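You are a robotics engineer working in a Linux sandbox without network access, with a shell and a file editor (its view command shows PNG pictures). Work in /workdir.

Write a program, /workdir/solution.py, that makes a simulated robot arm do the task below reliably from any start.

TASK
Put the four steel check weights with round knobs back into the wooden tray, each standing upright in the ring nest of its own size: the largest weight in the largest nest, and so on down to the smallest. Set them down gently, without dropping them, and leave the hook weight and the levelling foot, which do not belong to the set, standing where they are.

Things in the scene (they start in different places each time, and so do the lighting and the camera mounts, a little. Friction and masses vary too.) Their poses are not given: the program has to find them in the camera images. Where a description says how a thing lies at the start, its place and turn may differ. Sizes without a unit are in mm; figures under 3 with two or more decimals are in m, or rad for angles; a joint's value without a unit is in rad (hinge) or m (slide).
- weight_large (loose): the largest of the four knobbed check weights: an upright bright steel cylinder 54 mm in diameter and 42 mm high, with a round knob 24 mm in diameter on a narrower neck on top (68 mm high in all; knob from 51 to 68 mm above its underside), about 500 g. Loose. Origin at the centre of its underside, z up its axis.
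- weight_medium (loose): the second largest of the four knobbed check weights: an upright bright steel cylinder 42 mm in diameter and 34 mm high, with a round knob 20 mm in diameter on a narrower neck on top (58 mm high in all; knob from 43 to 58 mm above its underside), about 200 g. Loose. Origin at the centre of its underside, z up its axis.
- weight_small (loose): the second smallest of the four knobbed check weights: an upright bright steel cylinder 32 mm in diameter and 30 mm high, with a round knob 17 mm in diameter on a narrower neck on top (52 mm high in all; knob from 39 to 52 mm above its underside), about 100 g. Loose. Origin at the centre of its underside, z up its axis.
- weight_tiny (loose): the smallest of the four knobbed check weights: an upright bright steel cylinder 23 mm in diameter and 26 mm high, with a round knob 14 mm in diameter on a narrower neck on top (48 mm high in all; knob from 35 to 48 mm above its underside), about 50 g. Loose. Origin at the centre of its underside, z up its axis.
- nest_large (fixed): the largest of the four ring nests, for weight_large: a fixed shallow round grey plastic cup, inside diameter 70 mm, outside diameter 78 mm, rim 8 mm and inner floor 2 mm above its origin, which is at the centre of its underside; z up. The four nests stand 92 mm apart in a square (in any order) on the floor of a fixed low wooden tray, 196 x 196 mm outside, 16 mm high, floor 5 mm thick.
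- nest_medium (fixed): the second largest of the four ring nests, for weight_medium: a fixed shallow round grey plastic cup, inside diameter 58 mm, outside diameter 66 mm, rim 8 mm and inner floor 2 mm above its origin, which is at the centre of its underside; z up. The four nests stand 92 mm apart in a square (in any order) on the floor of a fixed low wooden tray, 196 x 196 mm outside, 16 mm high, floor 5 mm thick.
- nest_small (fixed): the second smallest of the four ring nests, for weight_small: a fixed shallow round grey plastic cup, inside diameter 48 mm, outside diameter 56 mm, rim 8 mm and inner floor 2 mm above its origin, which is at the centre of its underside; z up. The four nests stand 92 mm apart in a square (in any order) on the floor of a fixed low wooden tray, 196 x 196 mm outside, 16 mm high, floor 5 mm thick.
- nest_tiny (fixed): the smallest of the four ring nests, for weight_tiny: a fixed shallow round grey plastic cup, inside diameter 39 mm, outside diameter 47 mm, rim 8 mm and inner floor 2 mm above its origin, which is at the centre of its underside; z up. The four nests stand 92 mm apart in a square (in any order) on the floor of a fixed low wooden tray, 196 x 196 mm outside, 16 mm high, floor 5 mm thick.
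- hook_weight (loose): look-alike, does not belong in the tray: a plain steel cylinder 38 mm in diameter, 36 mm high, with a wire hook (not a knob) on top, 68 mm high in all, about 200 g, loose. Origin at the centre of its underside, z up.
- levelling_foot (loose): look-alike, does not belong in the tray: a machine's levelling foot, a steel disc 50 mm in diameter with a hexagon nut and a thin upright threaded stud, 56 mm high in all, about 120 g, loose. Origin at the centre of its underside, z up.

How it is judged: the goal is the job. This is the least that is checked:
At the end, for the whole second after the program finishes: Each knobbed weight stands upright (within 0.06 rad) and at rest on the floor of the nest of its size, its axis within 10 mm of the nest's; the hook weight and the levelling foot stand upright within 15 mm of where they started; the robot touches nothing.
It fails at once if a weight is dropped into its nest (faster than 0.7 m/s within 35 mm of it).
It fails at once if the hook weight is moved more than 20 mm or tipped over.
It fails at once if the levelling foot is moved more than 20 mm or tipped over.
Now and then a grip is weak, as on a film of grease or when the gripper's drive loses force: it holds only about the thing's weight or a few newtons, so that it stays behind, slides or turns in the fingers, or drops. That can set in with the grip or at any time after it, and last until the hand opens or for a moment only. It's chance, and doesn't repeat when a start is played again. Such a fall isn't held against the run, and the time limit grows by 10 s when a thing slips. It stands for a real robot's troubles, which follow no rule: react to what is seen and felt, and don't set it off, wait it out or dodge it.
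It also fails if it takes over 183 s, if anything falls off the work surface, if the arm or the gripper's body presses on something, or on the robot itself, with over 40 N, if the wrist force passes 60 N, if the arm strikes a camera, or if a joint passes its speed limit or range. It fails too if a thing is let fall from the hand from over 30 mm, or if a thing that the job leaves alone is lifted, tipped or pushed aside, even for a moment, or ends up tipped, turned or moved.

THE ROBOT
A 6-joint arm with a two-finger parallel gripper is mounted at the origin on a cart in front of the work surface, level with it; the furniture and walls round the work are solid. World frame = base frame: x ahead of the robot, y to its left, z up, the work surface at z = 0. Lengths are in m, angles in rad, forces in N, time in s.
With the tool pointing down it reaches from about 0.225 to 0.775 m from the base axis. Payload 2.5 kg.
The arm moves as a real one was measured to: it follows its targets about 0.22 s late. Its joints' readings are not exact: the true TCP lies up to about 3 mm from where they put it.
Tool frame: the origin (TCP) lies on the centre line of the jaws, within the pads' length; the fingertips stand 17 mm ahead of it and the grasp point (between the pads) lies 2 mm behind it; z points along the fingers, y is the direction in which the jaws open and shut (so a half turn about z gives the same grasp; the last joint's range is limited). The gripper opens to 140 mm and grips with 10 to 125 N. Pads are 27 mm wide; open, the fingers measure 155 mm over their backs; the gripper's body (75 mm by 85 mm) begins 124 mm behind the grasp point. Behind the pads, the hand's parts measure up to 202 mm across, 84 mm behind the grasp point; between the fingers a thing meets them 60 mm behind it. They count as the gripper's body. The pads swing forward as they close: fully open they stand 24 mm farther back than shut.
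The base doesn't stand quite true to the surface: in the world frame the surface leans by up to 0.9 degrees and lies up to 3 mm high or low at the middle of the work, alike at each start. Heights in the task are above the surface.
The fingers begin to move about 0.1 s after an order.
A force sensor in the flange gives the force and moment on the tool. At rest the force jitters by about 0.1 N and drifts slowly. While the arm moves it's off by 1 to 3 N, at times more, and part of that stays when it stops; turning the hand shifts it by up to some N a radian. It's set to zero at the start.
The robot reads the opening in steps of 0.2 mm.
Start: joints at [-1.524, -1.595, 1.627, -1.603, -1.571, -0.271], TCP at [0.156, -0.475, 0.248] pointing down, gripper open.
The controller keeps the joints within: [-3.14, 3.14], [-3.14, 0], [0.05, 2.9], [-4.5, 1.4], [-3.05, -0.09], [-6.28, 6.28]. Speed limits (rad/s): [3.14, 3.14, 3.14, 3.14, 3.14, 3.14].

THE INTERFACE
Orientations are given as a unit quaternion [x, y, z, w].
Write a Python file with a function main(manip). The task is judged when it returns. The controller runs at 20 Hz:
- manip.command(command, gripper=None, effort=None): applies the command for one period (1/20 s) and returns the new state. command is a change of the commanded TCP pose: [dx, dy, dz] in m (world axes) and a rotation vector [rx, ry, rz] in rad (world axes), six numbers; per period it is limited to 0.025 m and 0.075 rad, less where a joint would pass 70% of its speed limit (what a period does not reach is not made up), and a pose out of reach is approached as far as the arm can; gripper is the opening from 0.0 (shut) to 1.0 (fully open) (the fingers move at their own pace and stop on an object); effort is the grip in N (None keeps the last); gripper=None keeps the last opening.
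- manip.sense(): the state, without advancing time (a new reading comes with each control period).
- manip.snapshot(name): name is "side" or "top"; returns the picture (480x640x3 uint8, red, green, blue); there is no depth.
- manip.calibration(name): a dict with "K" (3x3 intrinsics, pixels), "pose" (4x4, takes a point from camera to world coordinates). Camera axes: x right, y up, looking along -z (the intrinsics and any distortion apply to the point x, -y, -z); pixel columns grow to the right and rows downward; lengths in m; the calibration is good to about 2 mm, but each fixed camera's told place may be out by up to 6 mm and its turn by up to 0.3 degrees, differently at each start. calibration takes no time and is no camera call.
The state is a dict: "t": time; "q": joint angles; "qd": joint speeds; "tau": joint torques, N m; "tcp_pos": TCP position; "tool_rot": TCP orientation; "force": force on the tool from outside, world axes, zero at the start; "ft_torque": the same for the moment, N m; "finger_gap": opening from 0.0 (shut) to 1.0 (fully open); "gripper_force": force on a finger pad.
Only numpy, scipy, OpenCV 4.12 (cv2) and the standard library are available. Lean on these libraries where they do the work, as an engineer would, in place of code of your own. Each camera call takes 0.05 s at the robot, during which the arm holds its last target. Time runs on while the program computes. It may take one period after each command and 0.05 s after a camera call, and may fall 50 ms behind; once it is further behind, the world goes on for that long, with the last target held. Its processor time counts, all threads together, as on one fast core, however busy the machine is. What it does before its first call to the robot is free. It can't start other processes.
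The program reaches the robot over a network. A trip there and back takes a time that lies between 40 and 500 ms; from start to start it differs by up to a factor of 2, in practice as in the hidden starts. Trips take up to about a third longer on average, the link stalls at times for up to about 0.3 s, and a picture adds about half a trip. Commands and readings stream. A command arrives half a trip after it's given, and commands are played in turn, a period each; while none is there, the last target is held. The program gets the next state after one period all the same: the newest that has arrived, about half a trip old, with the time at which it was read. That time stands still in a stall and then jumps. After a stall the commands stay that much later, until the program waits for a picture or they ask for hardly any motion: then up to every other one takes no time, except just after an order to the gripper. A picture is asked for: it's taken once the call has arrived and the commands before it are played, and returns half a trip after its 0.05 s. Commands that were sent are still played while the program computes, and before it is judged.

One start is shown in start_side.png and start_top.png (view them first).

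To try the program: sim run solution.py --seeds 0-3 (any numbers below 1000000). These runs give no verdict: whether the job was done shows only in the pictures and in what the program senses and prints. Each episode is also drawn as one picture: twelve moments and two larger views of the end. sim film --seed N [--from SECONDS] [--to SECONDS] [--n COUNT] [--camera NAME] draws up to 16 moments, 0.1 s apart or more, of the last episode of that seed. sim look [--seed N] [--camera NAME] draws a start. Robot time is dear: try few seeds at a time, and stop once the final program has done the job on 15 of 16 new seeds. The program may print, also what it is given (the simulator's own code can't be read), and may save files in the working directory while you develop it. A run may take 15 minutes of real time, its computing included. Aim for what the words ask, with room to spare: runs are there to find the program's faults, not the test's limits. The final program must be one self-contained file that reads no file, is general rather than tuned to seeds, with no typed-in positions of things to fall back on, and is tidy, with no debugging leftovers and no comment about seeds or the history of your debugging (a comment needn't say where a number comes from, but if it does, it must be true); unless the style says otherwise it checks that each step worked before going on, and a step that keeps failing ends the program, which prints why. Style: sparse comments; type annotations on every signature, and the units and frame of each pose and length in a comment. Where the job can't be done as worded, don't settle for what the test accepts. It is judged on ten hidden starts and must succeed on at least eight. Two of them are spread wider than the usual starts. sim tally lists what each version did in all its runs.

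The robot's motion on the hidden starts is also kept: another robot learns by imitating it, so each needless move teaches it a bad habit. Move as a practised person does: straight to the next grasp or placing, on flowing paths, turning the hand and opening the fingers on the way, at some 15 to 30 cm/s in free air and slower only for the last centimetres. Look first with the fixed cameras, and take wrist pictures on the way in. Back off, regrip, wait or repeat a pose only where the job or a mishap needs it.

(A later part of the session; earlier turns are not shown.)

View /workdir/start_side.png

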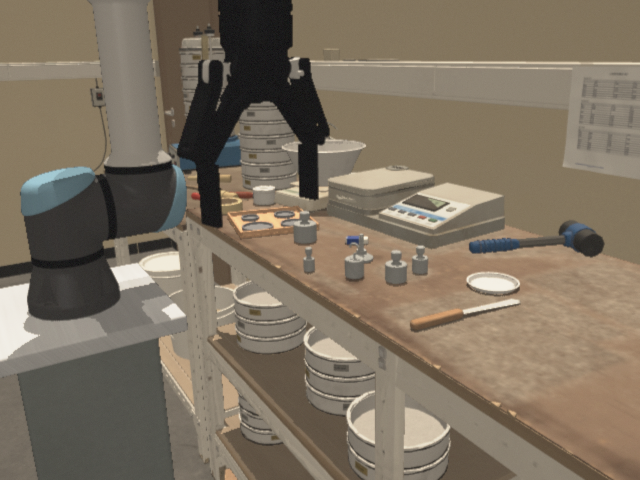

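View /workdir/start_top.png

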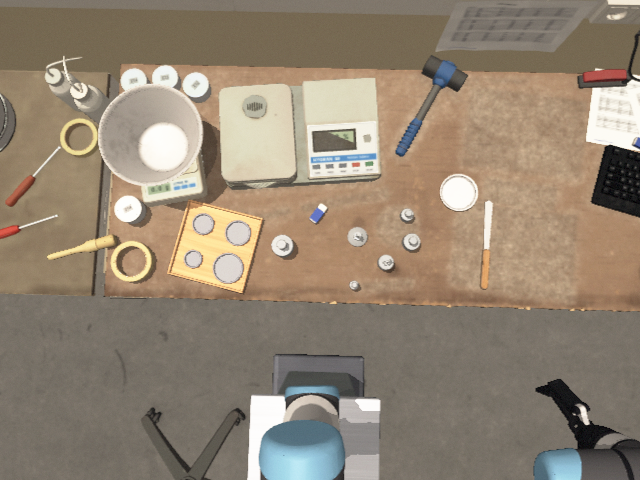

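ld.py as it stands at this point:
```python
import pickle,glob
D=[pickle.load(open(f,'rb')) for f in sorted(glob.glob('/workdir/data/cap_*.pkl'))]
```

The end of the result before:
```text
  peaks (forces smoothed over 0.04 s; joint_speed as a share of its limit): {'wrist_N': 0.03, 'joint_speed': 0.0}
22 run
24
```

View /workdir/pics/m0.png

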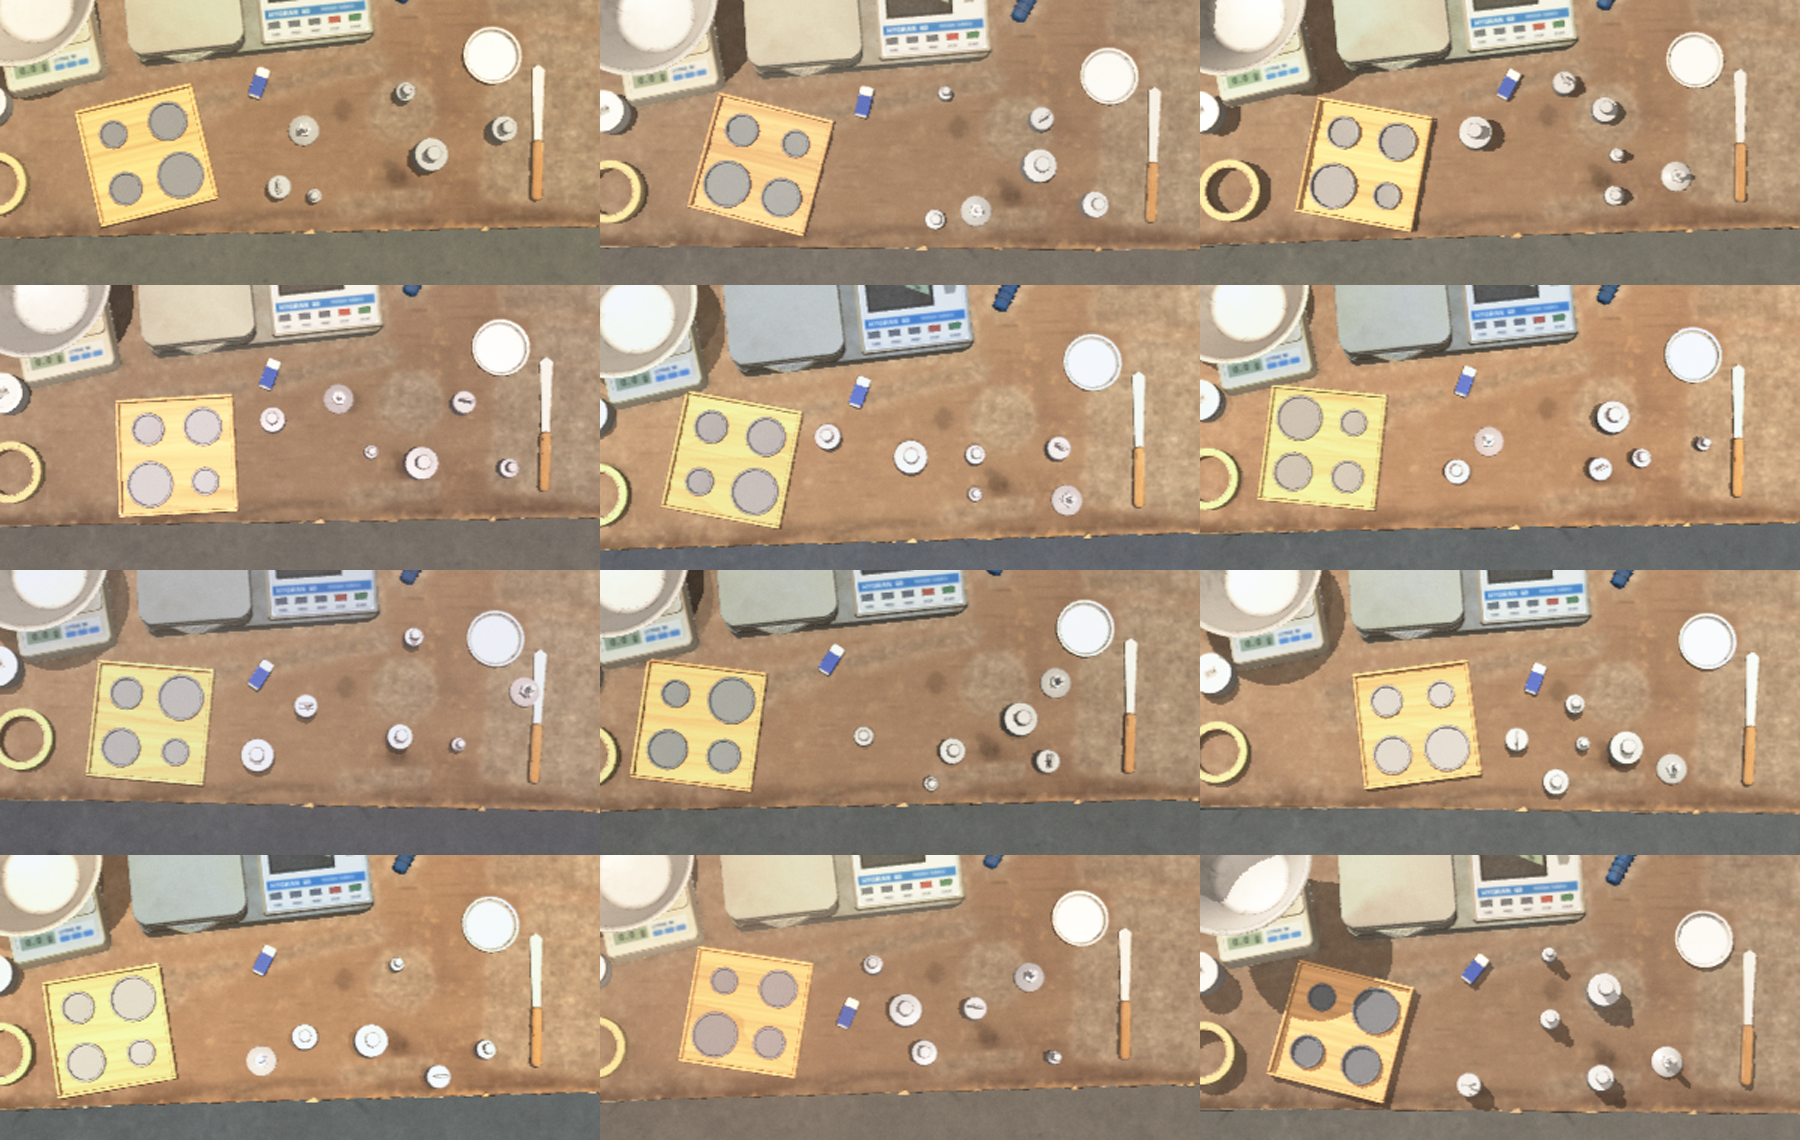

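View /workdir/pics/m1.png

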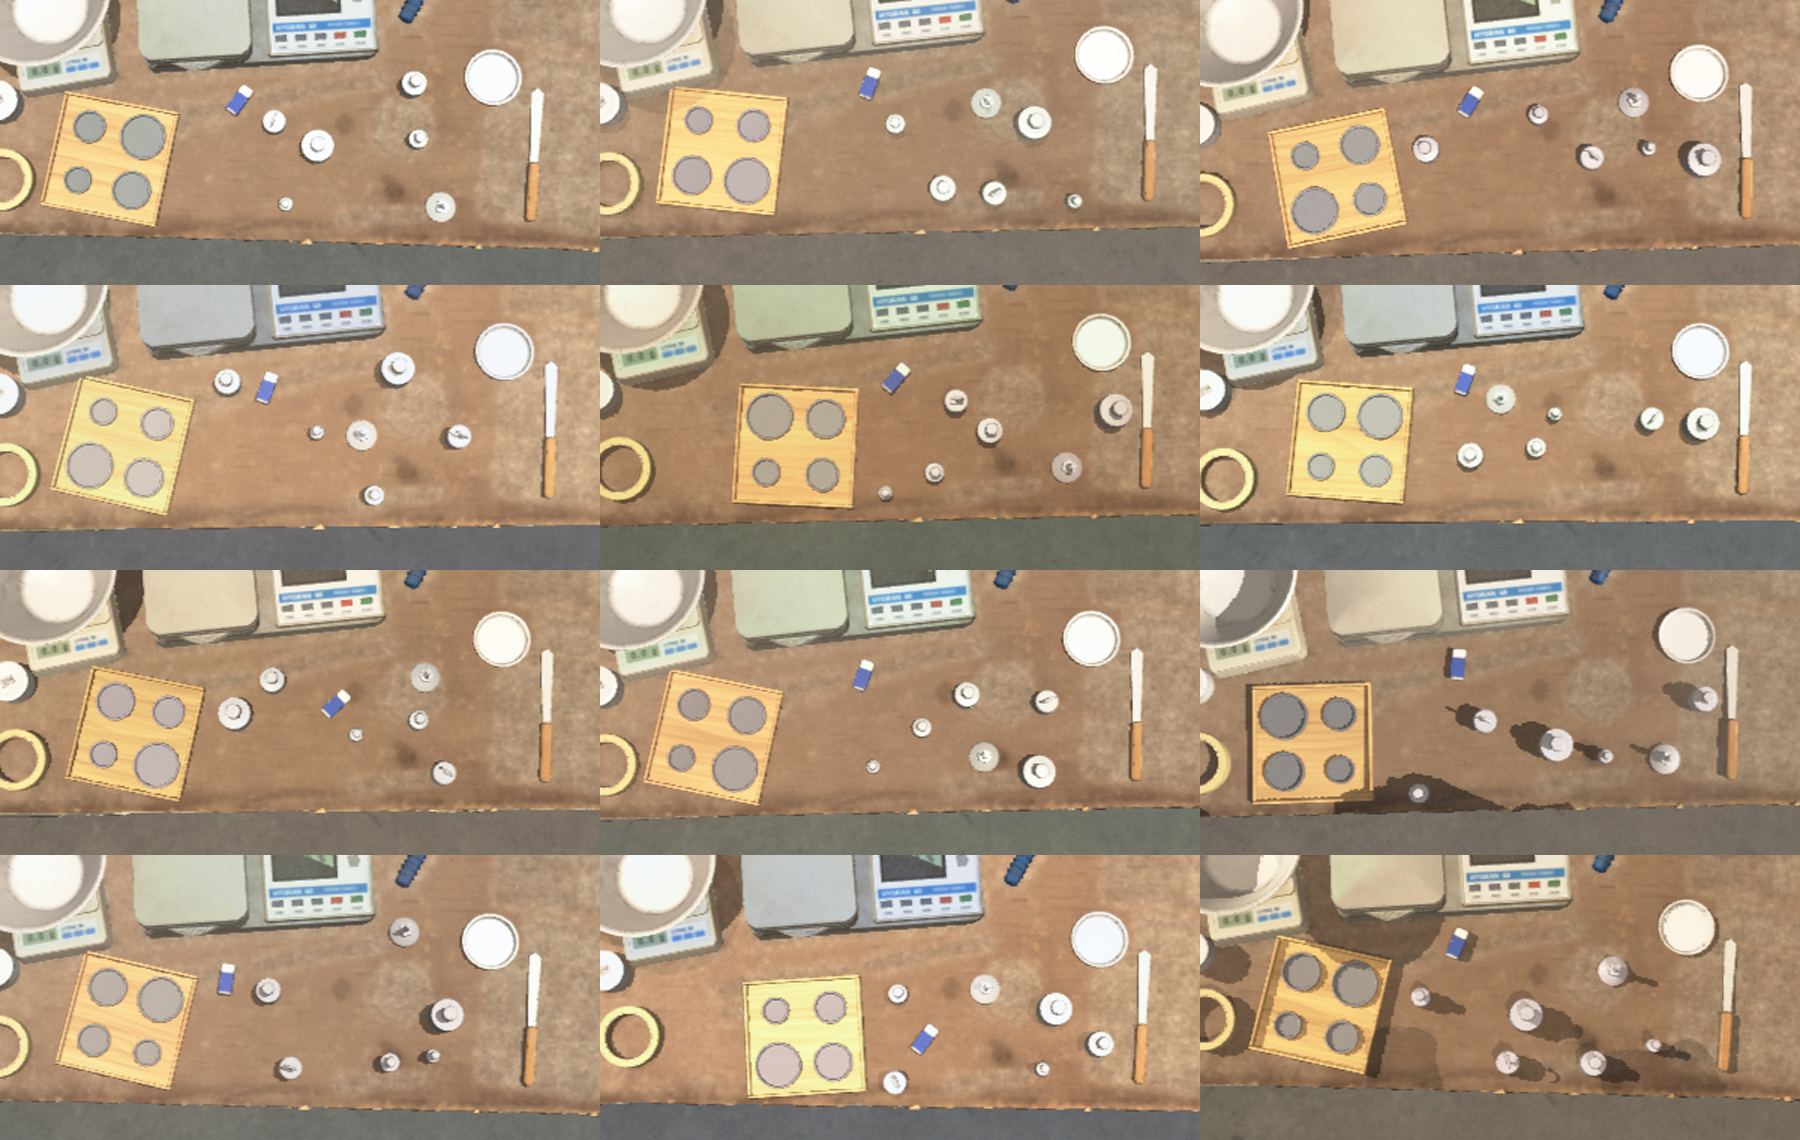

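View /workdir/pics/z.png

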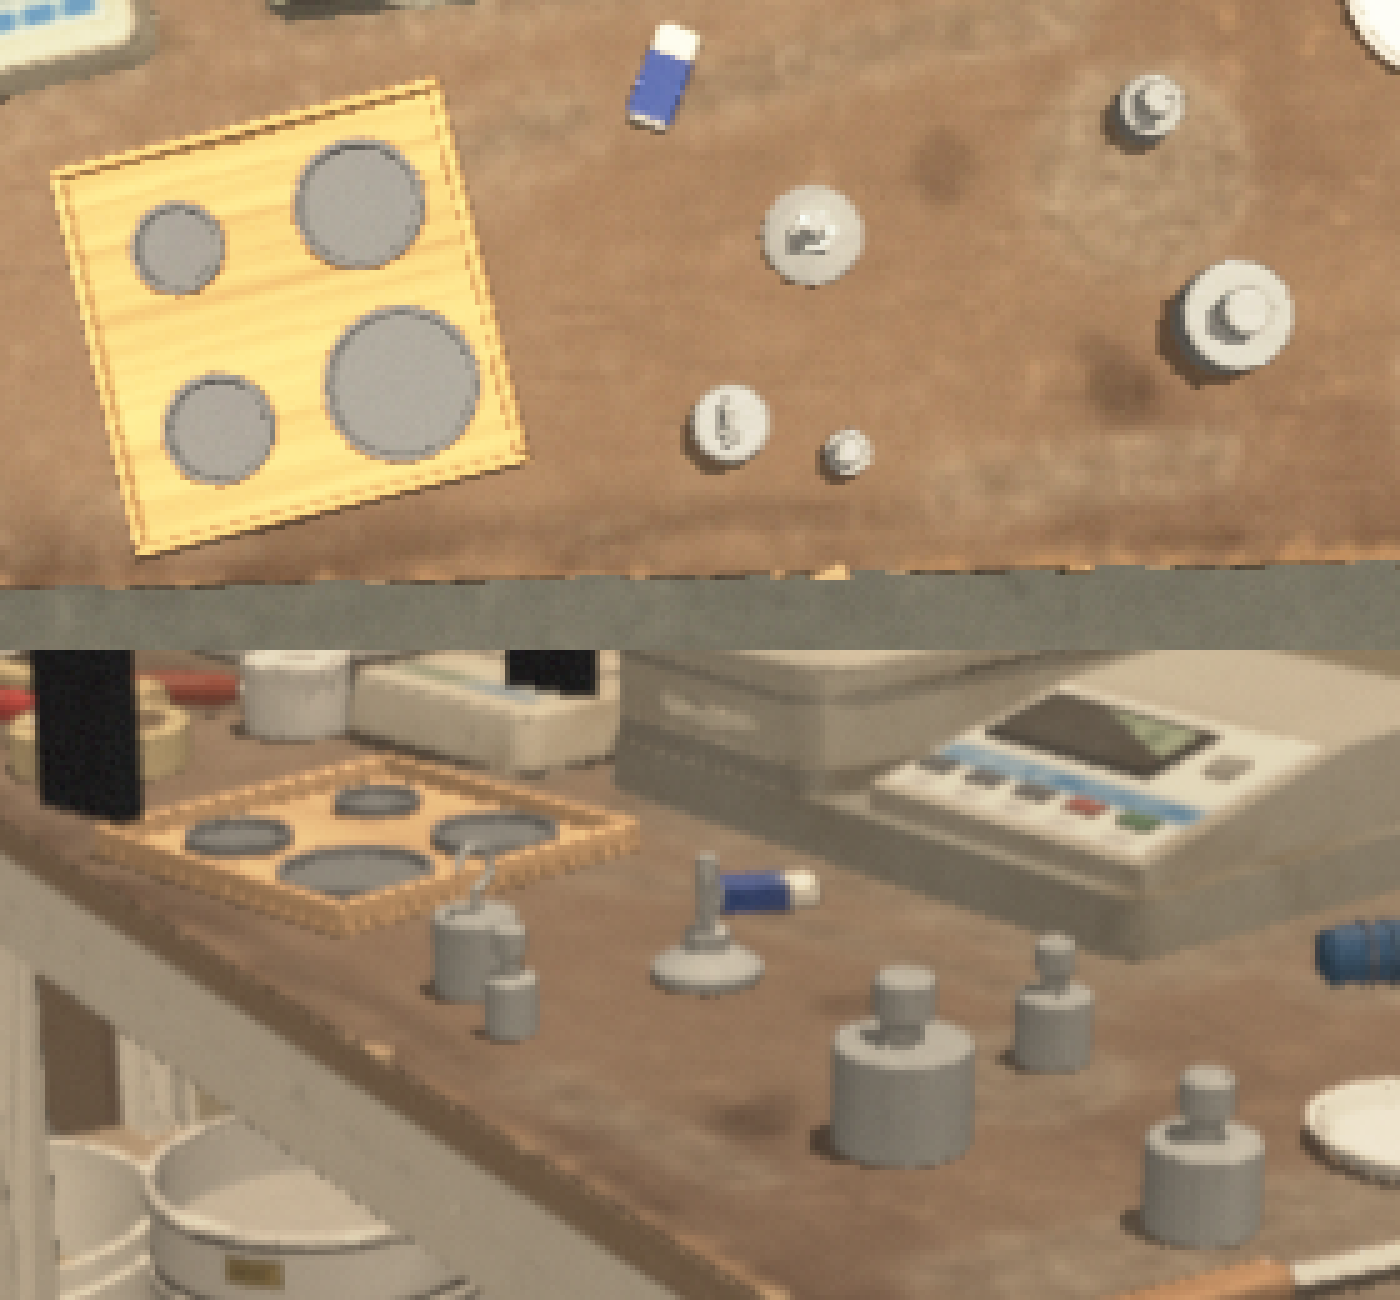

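```bash
cd /workdir; cat > an1.py <<'E'
from ld import *;import cv2,numpy as np
def proj(cal,P):
    T=cal['pose'];p=(P-T[:3,3])@T[:3,:3];p=p*[1,-1,-1]
    return (p@cal['K'].T)[...,:2]/p[...,2:]
def rect(d,z=0,res=.001):
    x=np.arange(.85,.2,-res);y=np.arange(.65,-.65,-res)
    Y,X=np.meshgrid(y,x);uv=proj(d['top_cal'],np.dstack([X,Y,X*0+z])).astype(np.float32)
    return cv2.remap(d['top'],uv[...,0],uv[...,1],cv2.INTER_CUBIC)
if __name__=='__main__':
  R=[rect(d) for d in D]
  g=lambda r:(lambda a:cv2.GaussianBlur(a,(0,0),1.5)-cv2.GaussianBlur(a,(0,0),8))(np.log(r.astype(np.float32).sum(2)+30))
  G=[g(r) for r in R]
  # patches: knife, dish, tape, hammer
  out=[]
  for k,a in enumerate(G):
    row=[]
    for (r0,r1,c0,c1) in [(330,540,1020,1090),(110,250,820,1000),(400,520,130,250),(100,200,10,130)]:
        t=G[1][r0:r1,c0:c1]; p=20
        m=cv2.matchTemplate(np.pad(a,p)[r0:r1+2*p,c0:c1+2*p],t,cv2.TM_CCOEFF_NORMED)
        i,j=np.unravel_index(m.argmax(),m.shape);row+=[p-i,p-j]
    out.append(row)
  out=np.array(out,float);print(np.round(out-np.median(out,0)))
  M=np.median(R,0).astype(np.uint8).copy()
  for x in np.arange(.3,.85,.1):cv2.putText(M,'%.1f'%x,(0,int((.85-x)*1000)),0,.5,(0,255,0));cv2.line(M,(0,int((.85-x)*1000)),(1300,int((.85-x)*1000)),(0,255,0))
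  for y in np.arange(-.6,.65,.1):cv2.putText(M,'%.1f'%y,(int((.65-y)*1000),640),0,.5,(0,255,0));cv2.line(M,(int((.65-y)*1000),0),(int((.65-y)*1000),650),(0,255,0))
  cv2.imwrite('pics/z.png',M[...,::-1])
  t=[]
  for k in (0,3,11,16,20,23):
    a=D[k]['top'].astype(np.float32)+4; c=np.log(a[...,0]/a[...,2])
    b=D[k]['side'].astype(np.float32)+4; e=np.log(b[...,0]/b[...,2])
    t.append(np.hstack([c[150:320,90:510],e[170:340,160:540]]))
  cv2.imwrite('pics/m0.png',cv2.resize(cv2.applyColorMap(np.clip((np.vstack(t)+.2)*255,0,255).astype(np.uint8),cv2.COLORMAP_TURBO),None,fx=1.8,fy=1.8))
E
python3 an1.py
```

View /workdir/pics/z.png

View /workdir/pics/m0.png

```text
[[ -3.   7.  -4.   6.  -4.   6.  -6.   5.]
 [  2.  -2.   3.  -2.   5.  -0.   6.  -1.]
 [  5.   0.   6.   0.  -9. -14.   6.   1.]
 [  1.  -8.   2.  -6.  -1.  -6.  -4.  -7.]
 [ -7.   2.  -8.   2.  -3.   0.  -8.  -4.]
 [ -2.   0.  -2.  -2.   1.  -2.   2.  -4.]
 [  2.  -5.   3.  -4.  -2. -16.  -4.  -4.]
 [  4.  -1.   4.  -0.   0.   0.  -0.   0.]
 [  6.   1.   7.   0.   8.   2.  10.   0.]
 [ -1.  -4.   0.  -4.   0.  -2.   4.  -3.]
 [  0.   2.   0.   2.   0.   2.   2.   2.]
 [ -7.  -2.  -7.  -2.  -9.  -2. -10.  -4.]
 [ -1.   3.  -1.   2.   2.   4.   2.   2.]
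 [  4.   0.   5.  -0.   4.   2.   0.   1.]
 [  0.   4.   0.   4.  -4.   6.  -6.   5.]
 [  0.   2.   0.   2.  -2.   4.  -2.   2.]
 [ -5.   2.  -6.   2.  -4. -20.  -8.   0.]
 [ -3.  -7.  -2.  -6. -15. -20.  -2.  -7.]
 [  1.   6.   1.   6.   2.   4.   2.   2.]
 [  5.   7.   4.   8.   2.   6.   0.   5.]
 [ -1. -10.  -1.  -8.  -4. -10.  -2.  -6.]
 [  5.   4.   6.   4.   5.   8.   6.   8.]
 [ -2.  -4.  -1.  -4.   1.  -2.  -2.  -3.]
 [ -1.  -3.   0.  -6.  21. -20.   4.  -5.]]
```

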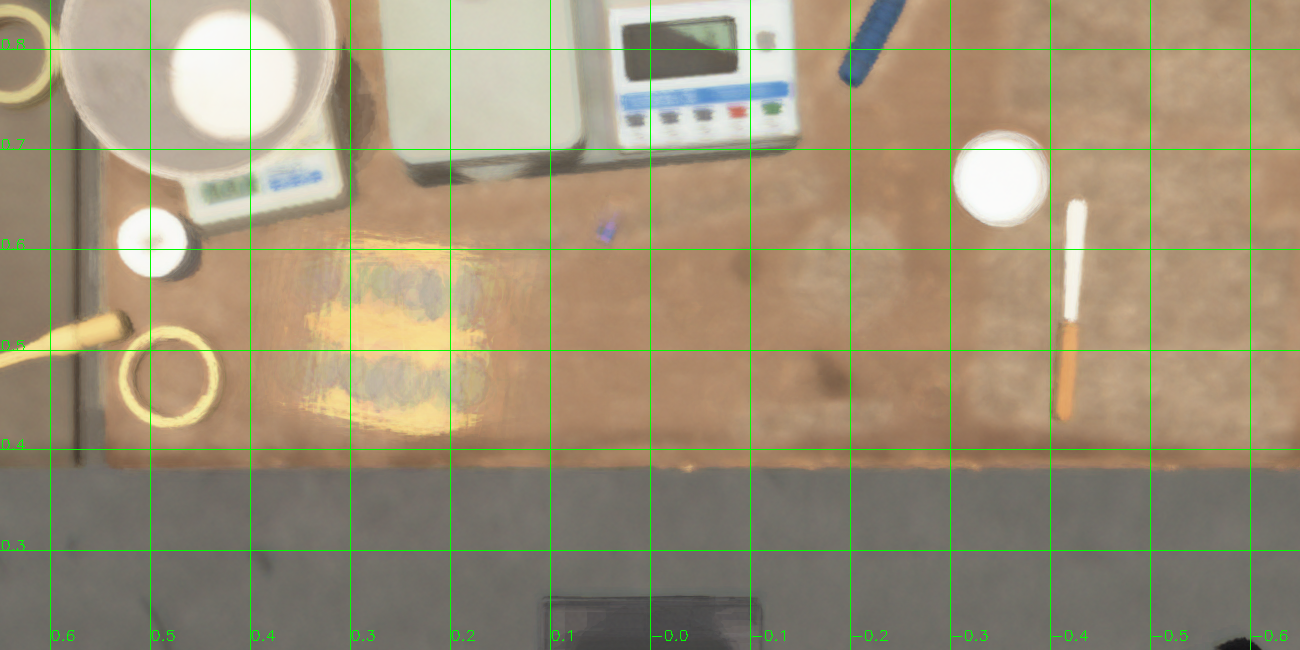

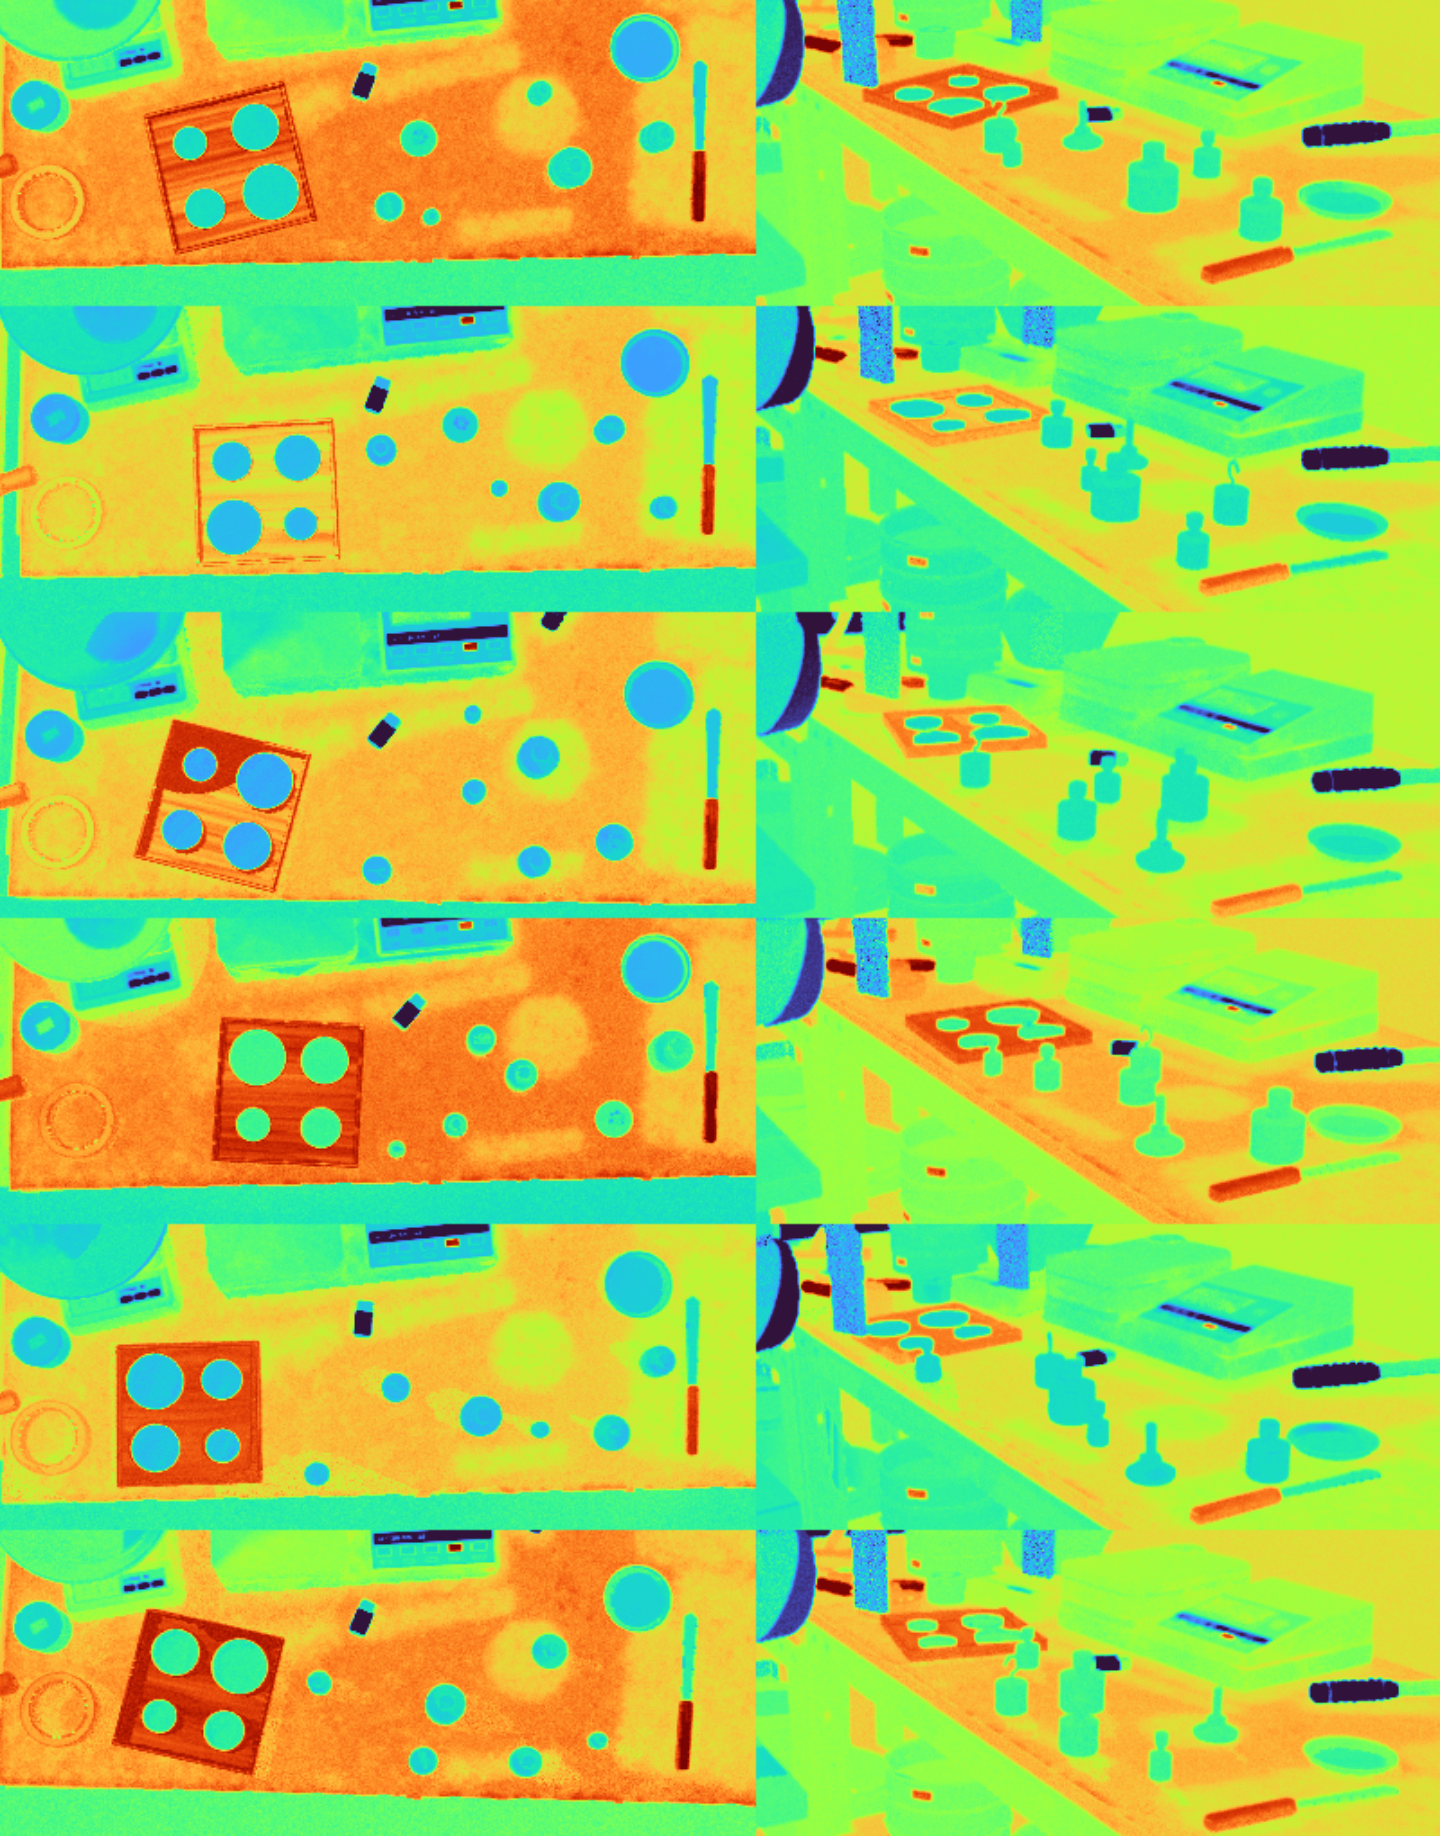

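```bash
cd /workdir; cat > perc.py <<'E'
from __future__ import annotations

import itertools
from dataclasses import dataclass
from typing import Any

import cv2
import numpy as np
from scipy import ndimage, optimize
from scipy.spatial.transform import Rotation

Array = np.ndarray


class Failure(Exception):
    """A step that can't be made to work."""


@dataclass(frozen=True)
class Shape:
    """A solid of revolution. Lengths in m, heights above its underside."""
    name: str
    radius: float
    shoulder: float
    top_radius: float
    top_from: float
    height: float

    def discs(self) -> Array:
        """Rows of (height, radius) in m that sweep out the solid."""
        body = [(z, self.radius) for z in np.linspace(0, self.shoulder, 7)]
        top = [(z, self.top_radius) for z in np.linspace(self.top_from, self.height - 0.002, 3)]
        return np.array(body + top)


WEIGHTS = (Shape("large", 0.027, 0.042, 0.012, 0.051, 0.068),
           Shape("medium", 0.021, 0.034, 0.010, 0.043, 0.058),
           Shape("small", 0.016, 0.030, 0.0085, 0.039, 0.052),
           Shape("tiny", 0.0115, 0.026, 0.007, 0.035, 0.048))
LOOKALIKES = (Shape("hook weight", 0.019, 0.036, 0.002, 0.036, 0.068),
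              Shape("levelling foot", 0.025, 0.006, 0.004, 0.020, 0.056))
NEST_RADII = (0.039, 0.033, 0.028, 0.0235)  # m, outside
NEST_PITCH = 0.092  # m
NEST_FLOOR, NEST_RIM = 0.007, 0.013  # m above the surface
MAP_ORIGIN = np.array([0.20, -0.65])  # m, world xy of the overhead map's first cell
MAP_SIZE = (600, 1300)
CELL = 0.001  # m


def surface(xy: Array) -> Array:
    return 0 * xy[..., 0]


class Camera:
    def __init__(self, calibration: dict[str, Any]) -> None:
        self.K = np.asarray(calibration["K"], float)
        pose = np.asarray(calibration["pose"], float)
        self.rot, self.pos = pose[:3, :3], pose[:3, 3]  # camera to world, m

    def project(self, points: Array) -> Array:
        """World points (m) to pixels."""
        p = ((points - self.pos) @ self.rot * [1, -1, -1]) @ self.K.T
        return p[..., :2] / p[..., 2:]

    def cast(self, xy: Array, height: Array) -> tuple[Array, Array]:
        """Where points at a height (m) over world xy appear on the surface, and how enlarged."""
        drop = self.pos[2] - surface(xy)
        scale = drop / (drop - height)
        return self.pos[:2] + (xy - self.pos[:2]) * np.asarray(scale)[..., None], scale


def warmth(rgb: Array) -> Array:
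    """Log of red over blue: high on wood, low on steel and grey plastic, alike in light and shade."""
    return np.log((rgb[..., 0] + 4.0) / (rgb[..., 2] + 4.0))


class Overhead:
    """The top picture laid out on the surface."""

    def __init__(self, camera: Camera, picture: Array) -> None:
        self.camera = camera
        corners = np.array([[0, 0], [0, 1], [1, 1], [1, 0]]) * MAP_SIZE
        xy = MAP_ORIGIN + corners * CELL
        pixels = camera.project(np.column_stack([xy, surface(xy)]))
        warp = cv2.getPerspectiveTransform(np.float32(pixels), np.float32(corners[:, ::-1]))
        self.rgb = cv2.warpPerspective(picture.astype(np.float32), warp, MAP_SIZE[::-1], borderMode=cv2.BORDER_REPLICATE)
        self.warmth = cv2.GaussianBlur(warmth(self.rgb), (0, 0), 1.0)
        self.wood = float(np.percentile(self.warmth[::4, ::4], 80))

    def sample(self, layer: Array, xy: Array) -> Array:
        cells = np.float32((xy - MAP_ORIGIN) / CELL).reshape(-1, xy.shape[-2], 2)
        out = cv2.remap(layer, cells[..., 1], cells[..., 0], cv2.INTER_LINEAR, borderMode=cv2.BORDER_REPLICATE)
        return out.reshape(xy.shape[:-1] + layer.shape[2:])

    def outline(self, centre: Array, radius: float) -> Array:
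        """Points (world xy, m) where a roughly round grey patch meets wood, one per ray at most."""
        angles = np.linspace(0, 2 * np.pi, RAYS, endpoint=False)
        rays = np.column_stack([np.cos(angles), np.sin(angles)])
        steps = np.arange(radius - 0.006, radius + 0.020, 0.0005)
        rgb = self.sample(self.rgb, centre + rays[:, None] * steps[:, None])
        tint = warmth(rgb)
        grey = np.median(tint[:, :4])
        excess = rgb[..., 0] + 4 - np.exp(grey) * (rgb[..., 2] + 4)
        points = []
        for ray, t, e in zip(rays, tint, excess):
            out = np.flatnonzero(t[:-8] > grey + 0.16)
            if len(out) == 0 or out[0] < 2:
                continue
            half = e[out[0] + 5:out[0] + 8].mean() / 2
            k = np.argmax(e[:out[0] + 8] > half)
            if k > 0 and t[out[0] + 6] > grey + 0.16:
                points.append(centre + ray * np.interp(half, e[k - 1:k + 1], steps[k - 1:k + 1]))
        return np.array(points).reshape(-1, 2)

    def round_patches(self) -> list[Patch]:
        patches: list[Patch] = []
        for drop in (0.31, 0.25, 0.37):
            depth = cv2.distanceTransform(np.uint8(self.warmth < self.wood - drop), cv2.DIST_L2, 5) * CELL
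            peaks = (depth == cv2.dilate(depth, np.ones((15, 15)))) & (depth > 0.008) & (depth < 0.045)
            for cell in np.argwhere(peaks)[np.argsort(-depth[peaks])]:
                centre, radius = MAP_ORIGIN + cell * CELL, float(depth[tuple(cell)])
                if any(np.linalg.norm(centre - p.centre) < p.radius for p in patches):
                    continue
                points = self.outline(centre, radius)
                if np.sum(np.linalg.norm(points - centre, axis=1) < radius + 0.008) > 0.55 * RAYS:
                    patches.append(Patch(centre, radius, points))
        return patches

    def fit(self, patch: Patch, discs: Array) -> tuple[Array, float, float]:
        def misses(p: Array) -> Array:
            centres, scale = self.camera.cast(p[:2], discs[:, 0])
            return (np.linalg.norm(patch.points[:, None] - centres, axis=2) - discs[:, 1] * scale).min(axis=1) - p[2]
        start = self.camera.cast(patch.centre, -discs[:, 0].mean() / 2)[0]
        r = optimize.least_squares(misses, [*start, patch.radius - discs[0, 1]], loss="cauchy", f_scale=0.0007, x_scale=0.001, max_nfev=15)
        return r.x[:2], r.x[2], float(np.sum(np.abs(r.fun) < 0.0012) / RAYS)

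RAYS = 48

@dataclass
class Patch:
    centre: Array
    radius: float
    points: Array
E
cat > t1.py <<'E'
from ld import *;from perc import *;import time
for k,d in enumerate(D):
    t=time.process_time();o=Overhead(Camera(d['top_cal']),d['top']);P=o.round_patches();t=time.process_time()-t
    print(k,round(o.wood,2),len(P),round(t,2))
    for p in sorted(P,key=lambda p:p.radius):
        F=[(s.name,)+o.fit(p,s.discs()) for s in WEIGHTS+LOOKALIKES if abs(s.radius-p.radius)<.006]
        F+=[('nest%d'%i,)+o.fit(p,np.array([[.005,r],[.013,r]])) for i,r in enumerate(NEST_RADII) if abs(r-p.radius)<.003]
        if k in(0,6,16,20,23,3):print('   ',p.centre.round(3),round(p.radius*1e3,1),len(p.points),' '.join('%s %.1f %.2f|'%(f[0],f[2]*1e3,f[3]) for f in F))
E
python3 t1.py
```

```text
0 0.53 25 0.07
    [ 0.582 -0.416] 8.8 38 tiny -4.9 0.29|
    [ 0.623 -0.418] 9.0 40 tiny -4.3 0.27|
    [ 0.57  -0.415] 9.0 38 tiny -2.8 0.31|
    [ 0.599 -0.417] 9.2 36 tiny -4.8 0.27|
    [ 0.61  -0.417] 9.6 37 tiny -3.3 0.27|
    [ 0.634 -0.419] 9.6 42 tiny -2.9 0.33|
    [ 0.437 -0.04 ] 9.8 48 tiny -0.3 1.00|
    [0.616 0.052] 13.0 48 small -2.3 0.48| tiny 0.2 0.52|
    [0.631 0.046] 13.0 36 small -5.0 0.29| tiny -0.2 0.35|
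    [ 0.78 -0.2 ] 14.6 37 small -3.1 0.56| tiny 1.6 0.56| hook weight -6.1 0.58|
    [0.674 0.345] 15.0 29 small -4.3 0.35| tiny -0.2 0.40| hook weight -7.6 0.33|
    [0.668 0.376] 15.0 39 medium -8.9 0.35| small -5.2 0.33| tiny -0.7 0.29| hook weight -6.9 0.27|
    [ 0.607 -0.195] 15.2 48 medium -5.7 1.00| small -0.3 1.00| tiny 4.5 1.00| hook weight -3.8 1.00|
    [ 0.798 -0.207] 16.0 41 medium -5.6 0.48| small -1.1 0.38| tiny 3.4 0.40| hook weight -3.8 0.44|
    [0.453 0.017] 18.0 48 medium -2.6 1.00| small 2.6 1.00| hook weight -0.6 1.00|
    [ 0.543 -0.358] 20.4 48 medium -0.7 1.00| small 4.7 1.00| hook weight 1.2 1.00| levelling foot -1.7 0.69|
    [0.546 0.29 ] 21.0 48 medium -1.0 0.54| small 4.4 0.71| hook weight 0.8 0.48| levelling foot -2.4 1.00| nest3 -1.1 1.00|
    [ 0.546 -0.025] 23.0 48 large -4.0 0.83| medium 2.5 0.92| hook weight 4.5 0.90| levelling foot -0.1 1.00| nest3 1.3 1.00|
    [0.455 0.27 ] 25.4 48 large -3.2 0.58| medium 3.7 0.73| levelling foot 2.0 1.00| nest2 -1.2 1.00| nest3 3.3 1.00|
    [ 0.502 -0.235] 26.2 48 large -0.5 0.98| medium 6.1 1.00| levelling foot 4.3 0.75| nest2 1.0 0.81| nest3 5.5 0.79|
    [0.566 0.2  ] 30.4 48 large 1.9 0.62| levelling foot 7.2 1.00| nest1 -1.1 1.00| nest2 3.9 1.00|
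    [0.602 0.503] 33.6 48 nest1 -0.2 0.77|
    [0.734 0.007] 34.0 29 nest1 -2.6 0.31|
    [0.476 0.18 ] 36.4 48 nest0 -1.2 1.00|
    [ 0.665 -0.341] 40.6 35 nest0 0.4 0.42|
1 0.45 21 0.06
2 0.48 19 0.11
3 0.43 32 0.06
    [ 0.628 -0.433] 9.0 38 tiny -3.7 0.27|
    [ 0.604 -0.431] 9.0 35 tiny -5.9 0.29|
    [ 0.592 -0.431] 9.0 36 tiny -5.1 0.33|
    [ 0.497 -0.133] 9.2 48 tiny -0.7 1.00|
    [ 0.642 -0.434] 9.4 42 tiny -1.6 0.46|
    [ 0.617 -0.432] 9.6 36 tiny -3.7 0.27|
    [0.432 0.551] 10.0 31 small -6.6 0.29| tiny -1.8 0.29|
    [ 0.2 -0.6] 10.6 31 small -7.1 0.33| tiny -2.6 0.31|
    [0.636 0.034] 13.0 36 small -5.1 0.31| tiny -0.1 0.33|
    [0.624 0.039] 13.0 48 small -2.3 0.33| tiny 2.6 0.38|
    [0.749 0.006] 13.0 46 small -9.5 0.29| tiny -1.3 0.29| hook weight -10.2 0.29|
    [ 0.758 -0.081] 13.2 30 small -7.1 0.21| tiny -1.2 0.21| hook weight -5.4 0.23|
    [ 0.753 -0.034] 13.4 34 small -9.6 0.19| tiny -4.6 0.25| hook weight -5.8 0.23|
    [ 0.751 -0.01 ] 13.6 33 small -7.1 0.21| tiny -1.1 0.23| hook weight -8.8 0.23|
    [ 0.76  -0.112] 13.8 30 small -2.4 0.25| tiny 0.8 0.25| hook weight -5.7 0.25|
    [ 0.784 -0.212] 14.0 34 small -2.8 0.62| tiny 1.8 0.62| hook weight -6.0 0.62|
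    [ 0.756 -0.062] 14.0 32 small -3.9 0.33| tiny 0.6 0.33| hook weight -7.0 0.33|
    [ 0.468 -0.363] 14.2 48 small -0.8 1.00| tiny 4.0 1.00| hook weight -4.3 0.94|
    [ 0.763 -0.133] 14.4 30 small -2.3 0.27| tiny 2.2 0.27| hook weight -5.2 0.27|
    [0.67  0.368] 15.0 36 small -2.1 0.35| tiny -0.4 0.25| hook weight -6.9 0.25|
    [ 0.798 -0.218] 15.0 32 medium -7.6 0.33| small -2.5 0.38| tiny 2.2 0.38| hook weight -5.6 0.33|
    [0.674 0.35 ] 15.2 31 medium -13.0 0.21| small -6.2 0.25| tiny -1.9 0.25| hook weight -11.2 0.21|
    [ 0.579 -0.291] 17.2 48 medium -2.7 1.00| small 2.7 1.00| tiny 7.5 1.00| hook weight -0.8 1.00|
    [0.553 0.031] 19.4 48 medium -0.8 0.98| small 4.4 0.98| hook weight 1.1 0.98| levelling foot -3.5 1.00|
    [0.452 0.146] 20.4 48 medium 0.4 0.94| small 5.6 0.96| hook weight 2.3 0.92| levelling foot -2.3 1.00|
    [ 0.588 -0.08 ] 22.0 48 large -4.4 0.75| medium 2.2 0.83| small 7.6 0.90| hook weight 4.1 0.81| levelling foot -0.0 1.00| nest3 1.3 1.00|
    [0.541 0.242] 25.2 48 large -3.1 0.62| medium 3.8 0.69| levelling foot 2.2 1.00| nest2 -1.1 1.00| nest3 3.4 1.00|
    [ 0.477 -0.216] 26.0 48 large -0.7 0.92| medium 5.9 0.98| levelling foot 3.6 0.85| nest2 0.4 0.85| nest3 4.9 0.85|
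    [0.545 0.15 ] 29.8 48 large 2.6 0.73| levelling foot 7.1 1.00| nest2 3.9 1.00|
    [0.605 0.49 ] 33.0 48 large 6.1 0.90| nest1 1.3 0.62|
    [0.448 0.238] 36.2 48 nest0 -1.1 1.00|
    [ 0.672 -0.356] 44.0 48 
4 0.47 24 0.1
5 0.52 26 0.08
6 0.41 15 0.05
    [ 0.491 -0.291] 9.4 48 tiny -0.7 0.98|
    [ 0.621 -0.429] 10.0 35 small -8.9 0.25| tiny -4.3 0.29|
    [ 0.637 -0.43 ] 11.0 42 small -5.0 0.38| tiny -1.6 0.25|
    [0.6   0.046] 13.0 48 small -4.2 0.33| tiny 0.3 0.38|
    [ 0.672 -0.214] 14.8 48 small -1.4 1.00| tiny 3.4 1.00| hook weight -5.0 0.83|
    [ 0.799 -0.214] 15.0 32 small -2.8 0.35| tiny 1.8 0.33| hook weight -5.8 0.33|
    [ 0.55  -0.033] 18.6 48 medium -2.9 1.00| small 2.4 1.00| hook weight -0.9 1.00|
    [ 0.501 -0.192] 20.2 48 medium -1.5 0.94| small 3.8 0.96| hook weight 0.4 0.94| levelling foot -4.0 1.00|
    [0.467 0.185] 21.2 48 large -6.5 0.67| medium 0.1 0.79| small 5.4 0.85| hook weight 2.0 0.77| levelling foot -2.1 1.00| nest3 -0.8 1.00|
    [ 0.582 -0.403] 22.6 40 large -2.9 0.62| medium 3.7 0.62| hook weight 5.6 0.62| levelling foot -0.3 0.67| nest3 0.9 0.65|
    [0.566 0.272] 25.4 48 large -3.7 0.58| medium 3.4 0.62| levelling foot 2.5 1.00| nest2 -0.8 1.00| nest3 3.7 1.00|
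    [0.465 0.046] 26.2 48 large -0.8 0.98| medium 5.6 1.00| levelling foot 2.6 1.00| nest2 -0.6 1.00| nest3 3.9 1.00|
    [0.473 0.278] 30.8 48 large 1.9 0.60| levelling foot 7.5 1.00| nest1 -0.9 1.00| nest2 4.2 1.00|
    [0.607 0.495] 35.0 48 nest1 1.4 0.67|
    [0.56 0.18] 36.6 48 nest0 -0.7 1.00|
7 0.46 21 0.08
8 0.47 20 0.07
9 0.54 26 0.07
10 0.49 24 0.05
11 0.46 25 0.07
12 0.44 22 0.09
13 0.43 20 0.05
14 0.49 25 0.05
15 0.46 23 0.05
16 0.54 23 0.05
    [ 0.606 -0.422] 8.6 36 tiny -5.3 0.29|
    [0.422 0.017] 8.8 48 tiny -0.8 1.00|
    [ 0.594 -0.422] 9.0 36 tiny -4.4 0.29|
    [ 0.578 -0.421] 9.0 38 tiny -5.9 0.31|
    [ 0.63  -0.423] 10.0 42 small -8.6 0.29| tiny -3.6 0.25|
    [ 0.617 -0.423] 10.0 36 small -9.3 0.23| tiny -5.5 0.35|
    [0.605 0.002] 12.6 48 small -1.9 0.52| tiny 2.9 0.46|
    [ 0.615 -0.007] 13.2 37 small -4.4 0.35| tiny 0.4 0.38| hook weight -7.5 0.35|
    [ 0.776 -0.203] 14.0 34 small -3.1 0.50| tiny 1.4 0.50| hook weight -6.1 0.50|
    [ 0.453 -0.064] 14.6 48 small -0.4 0.92| tiny 4.2 0.94| hook weight -3.7 0.92|
    [ 0.799 -0.213] 16.0 39 medium -7.2 0.44| small -2.0 0.42| tiny 2.8 0.44| hook weight -5.2 0.44|
    [0.671 0.342] 17.6 32 medium -12.2 0.27| small -6.4 0.23| hook weight -10.4 0.27|
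    [ 0.571 -0.103] 18.0 48 medium -3.0 1.00| small 2.2 1.00| hook weight -1.1 0.98|
    [0.668 0.36 ] 18.0 34 medium -7.0 0.27| small -4.9 0.21| hook weight -5.1 0.27|
    [0.46  0.212] 19.6 48 medium 0.1 0.83| small 5.4 0.88| hook weight 1.9 0.75| levelling foot -2.1 1.00|
    [ 0.521 -0.157] 19.8 48 medium -1.0 0.96| small 4.3 0.98| hook weight 0.9 0.90| levelling foot -3.4 1.00|
    [ 0.457 -0.281] 22.6 48 large -5.3 0.56| medium 1.5 0.75| hook weight 3.4 0.69| levelling foot -0.1 1.00| nest3 1.1 1.00|
    [0.453 0.119] 24.0 48 large -1.3 0.90| medium 5.2 0.98| hook weight 7.1 0.98| levelling foot 2.3 1.00| nest3 3.6 1.00|
    [ 0.55  -0.366] 26.2 48 large -0.9 0.96| medium 6.0 0.98| levelling foot 3.5 0.69| nest2 0.3 0.71| nest3 5.3 0.62|
    [0.546 0.113] 29.6 48 large 3.1 0.79| levelling foot 7.5 1.00| nest2 4.3 1.00|
    [0.602 0.499] 34.4 45 nest1 -0.2 0.85|
    [0.552 0.206] 35.2 48 nest1 5.3 1.00|
    [ 0.663 -0.347] 43.6 39 
17 0.47 26 0.07
18 0.49 20 0.06
19 0.47 22 0.08
20 0.43 29 0.08
    [ 0.599 -0.433] 8.4 34 tiny -5.4 0.25|
    [0.671 0.329] 8.6 48 tiny -6.8 0.42|
    [ 0.638 -0.435] 9.0 41 tiny -4.6 0.27|
    [ 0.626 -0.435] 9.4 37 tiny -4.2 0.31|
    [ 0.467 -0.213] 9.6 48 tiny -0.4 1.00|
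    [ 0.61  -0.433] 9.6 35 tiny -4.6 0.31|
    [0.428 0.548] 10.8 33 small -7.2 0.29| tiny -1.3 0.31|
    [ 0.756 -0.098] 11.6 40 small -10.6 0.29| tiny -5.8 0.35|
    [ 0.759 -0.132] 11.8 45 small -5.8 0.38| tiny -2.6 0.23|
    [0.746 0.012] 12.0 43 small -9.3 0.40| tiny -4.5 0.40|
    [0.747 0.   ] 12.0 42 small -10.2 0.27| tiny -5.3 0.33|
    [ 0.749 -0.024] 12.0 39 small -10.5 0.31| tiny -5.5 0.31|
    [ 0.75  -0.038] 12.0 40 small -10.2 0.40| tiny -5.3 0.38|
    [ 0.753 -0.07 ] 12.0 42 small -6.5 0.25| tiny -5.7 0.31|
    [ 0.757 -0.11 ] 12.0 40 small -10.6 0.35| tiny -5.7 0.35|
    [0.669 0.361] 12.6 34 small -5.8 0.23| tiny -1.3 0.17|
    [0.62  0.034] 13.8 48 small -2.9 0.48| tiny 0.9 0.48| hook weight -6.4 0.56|
    [ 0.783 -0.214] 14.0 33 small -3.1 0.54| tiny 1.6 0.56| hook weight -6.1 0.54|
    [0.411 0.101] 14.8 48 small -0.2 1.00| tiny 4.5 1.00| hook weight -3.4 1.00|
    [ 0.798 -0.221] 15.2 39 medium -5.3 0.44| small -0.4 0.44| tiny 4.1 0.44| hook weight -3.2 0.44|
    [ 0.53  -0.011] 18.0 48 medium -2.3 1.00| small 2.9 1.00| hook weight -0.3 1.00|
    [0.453 0.232] 20.4 48 medium 0.1 0.83| small 5.5 0.85| hook weight 2.0 0.81| levelling foot -1.9 1.00|
    [ 0.56  -0.383] 20.8 48 medium -0.7 1.00| small 4.7 0.98| hook weight 1.1 1.00| levelling foot -2.5 0.73| nest3 -1.3 0.73|
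    [ 0.46  -0.313] 24.0 48 large -5.4 0.58| medium 1.4 0.71| hook weight 3.3 0.67| levelling foot 0.0 1.00| nest3 1.3 0.98|
    [0.546 0.233] 24.8 48 large -2.2 0.58| medium 4.6 0.81| hook weight 6.5 0.71| levelling foot 2.7 1.00| nest3 4.0 1.00|
    [ 0.488 -0.13 ] 26.2 48 large -0.3 1.00| medium 6.1 1.00| levelling foot 3.3 0.90| nest2 0.1 0.92| nest3 4.6 0.92|
    [0.452 0.325] 30.0 48 large 2.3 0.52| levelling foot 7.9 1.00| nest2 4.6 1.00|
    [0.604 0.491] 33.6 48 nest1 2.6 0.60|
    [0.545 0.327] 35.8 48 nest1 5.6 1.00|
21 0.43 24 0.07
22 0.49 23 0.06
23 0.52 29 0.06
    [ 0.541 -0.425] 8.4 42 tiny -5.1 0.38|
    [ 0.609 -0.429] 8.6 35 tiny -4.9 0.31|
    [ 0.635 -0.432] 9.0 41 tiny -3.4 0.33|
    [ 0.584 -0.427] 9.0 36 tiny -5.1 0.23|
    [ 0.626 -0.431] 10.0 40 small -8.1 0.25| tiny -3.0 0.25|
    [ 0.466 -0.298] 10.6 48 small -5.5 0.94| tiny -0.6 0.96|
    [ 0.762 -0.134] 12.0 41 small -6.5 0.40| tiny -2.6 0.31|
    [ 0.759 -0.089] 12.2 34 small -7.8 0.23| tiny -3.9 0.21|
    [0.75  0.012] 12.4 45 small -8.5 0.31| tiny -3.8 0.35|
    [ 0.756 -0.062] 12.8 36 small -6.1 0.38| tiny -1.6 0.38|
    [ 0.76  -0.112] 12.8 40 small -10.5 0.25| tiny -5.7 0.33|
    [ 0.751 -0.004] 13.2 40 small -5.3 0.23| tiny -5.0 0.29| hook weight -13.7 0.23|
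    [ 0.754 -0.039] 13.4 39 small -9.4 0.23| tiny -4.2 0.27| hook weight -12.8 0.21|
    [0.624 0.04 ] 13.8 48 small -2.3 0.46| tiny 2.5 0.46| hook weight -5.8 0.52|
    [0.674 0.369] 14.2 36 small -3.0 0.42| tiny -3.4 0.25| hook weight -6.0 0.42|
    [0.678 0.351] 14.4 33 small -7.5 0.21| tiny -0.4 0.27| hook weight -7.7 0.25|
    [ 0.784 -0.211] 14.6 32 small -3.0 0.54| tiny 1.5 0.54| hook weight -6.0 0.52|
    [ 0.799 -0.218] 14.8 40 small -0.4 0.42| tiny 4.1 0.42| hook weight -3.2 0.42|
    [0.54  0.096] 14.8 48 small -0.6 0.98| tiny 4.1 1.00| hook weight -4.0 0.98|
    [ 0.432 -0.053] 18.2 48 medium -2.6 1.00| small 2.6 1.00| hook weight -0.6 1.00|
    [ 0.434 -0.197] 20.4 48 medium -0.4 0.98| small 4.9 0.96| hook weight 1.6 0.98| levelling foot -2.9 0.90|
    [0.487 0.317] 20.6 48 medium -0.4 0.48| small 5.0 0.56| hook weight 1.4 0.46| levelling foot -2.0 1.00| nest3 -0.7 1.00|
    [ 0.592 -0.229] 23.4 48 large -4.0 0.65| medium 1.8 0.58| hook weight 3.7 0.56| levelling foot -0.1 0.98| nest3 1.2 1.00|
    [0.469 0.226] 24.2 48 large -2.3 0.71| medium 4.4 0.75| hook weight 6.3 0.75| levelling foot 2.5 1.00| nest3 3.8 1.00|
    [ 0.513 -0.083] 26.6 48 large -0.5 1.00| medium 6.0 1.00| levelling foot 3.3 0.96| nest2 0.1 0.96|
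    [0.578 0.299] 29.8 48 large 1.5 0.56| levelling foot 7.7 1.00| nest2 4.4 1.00|
    [0.611 0.493] 34.0 48 nest1 0.7 0.65|
    [0.56  0.208] 35.8 48 nest1 5.5 1.00|
    [ 0.669 -0.358] 43.4 47
```

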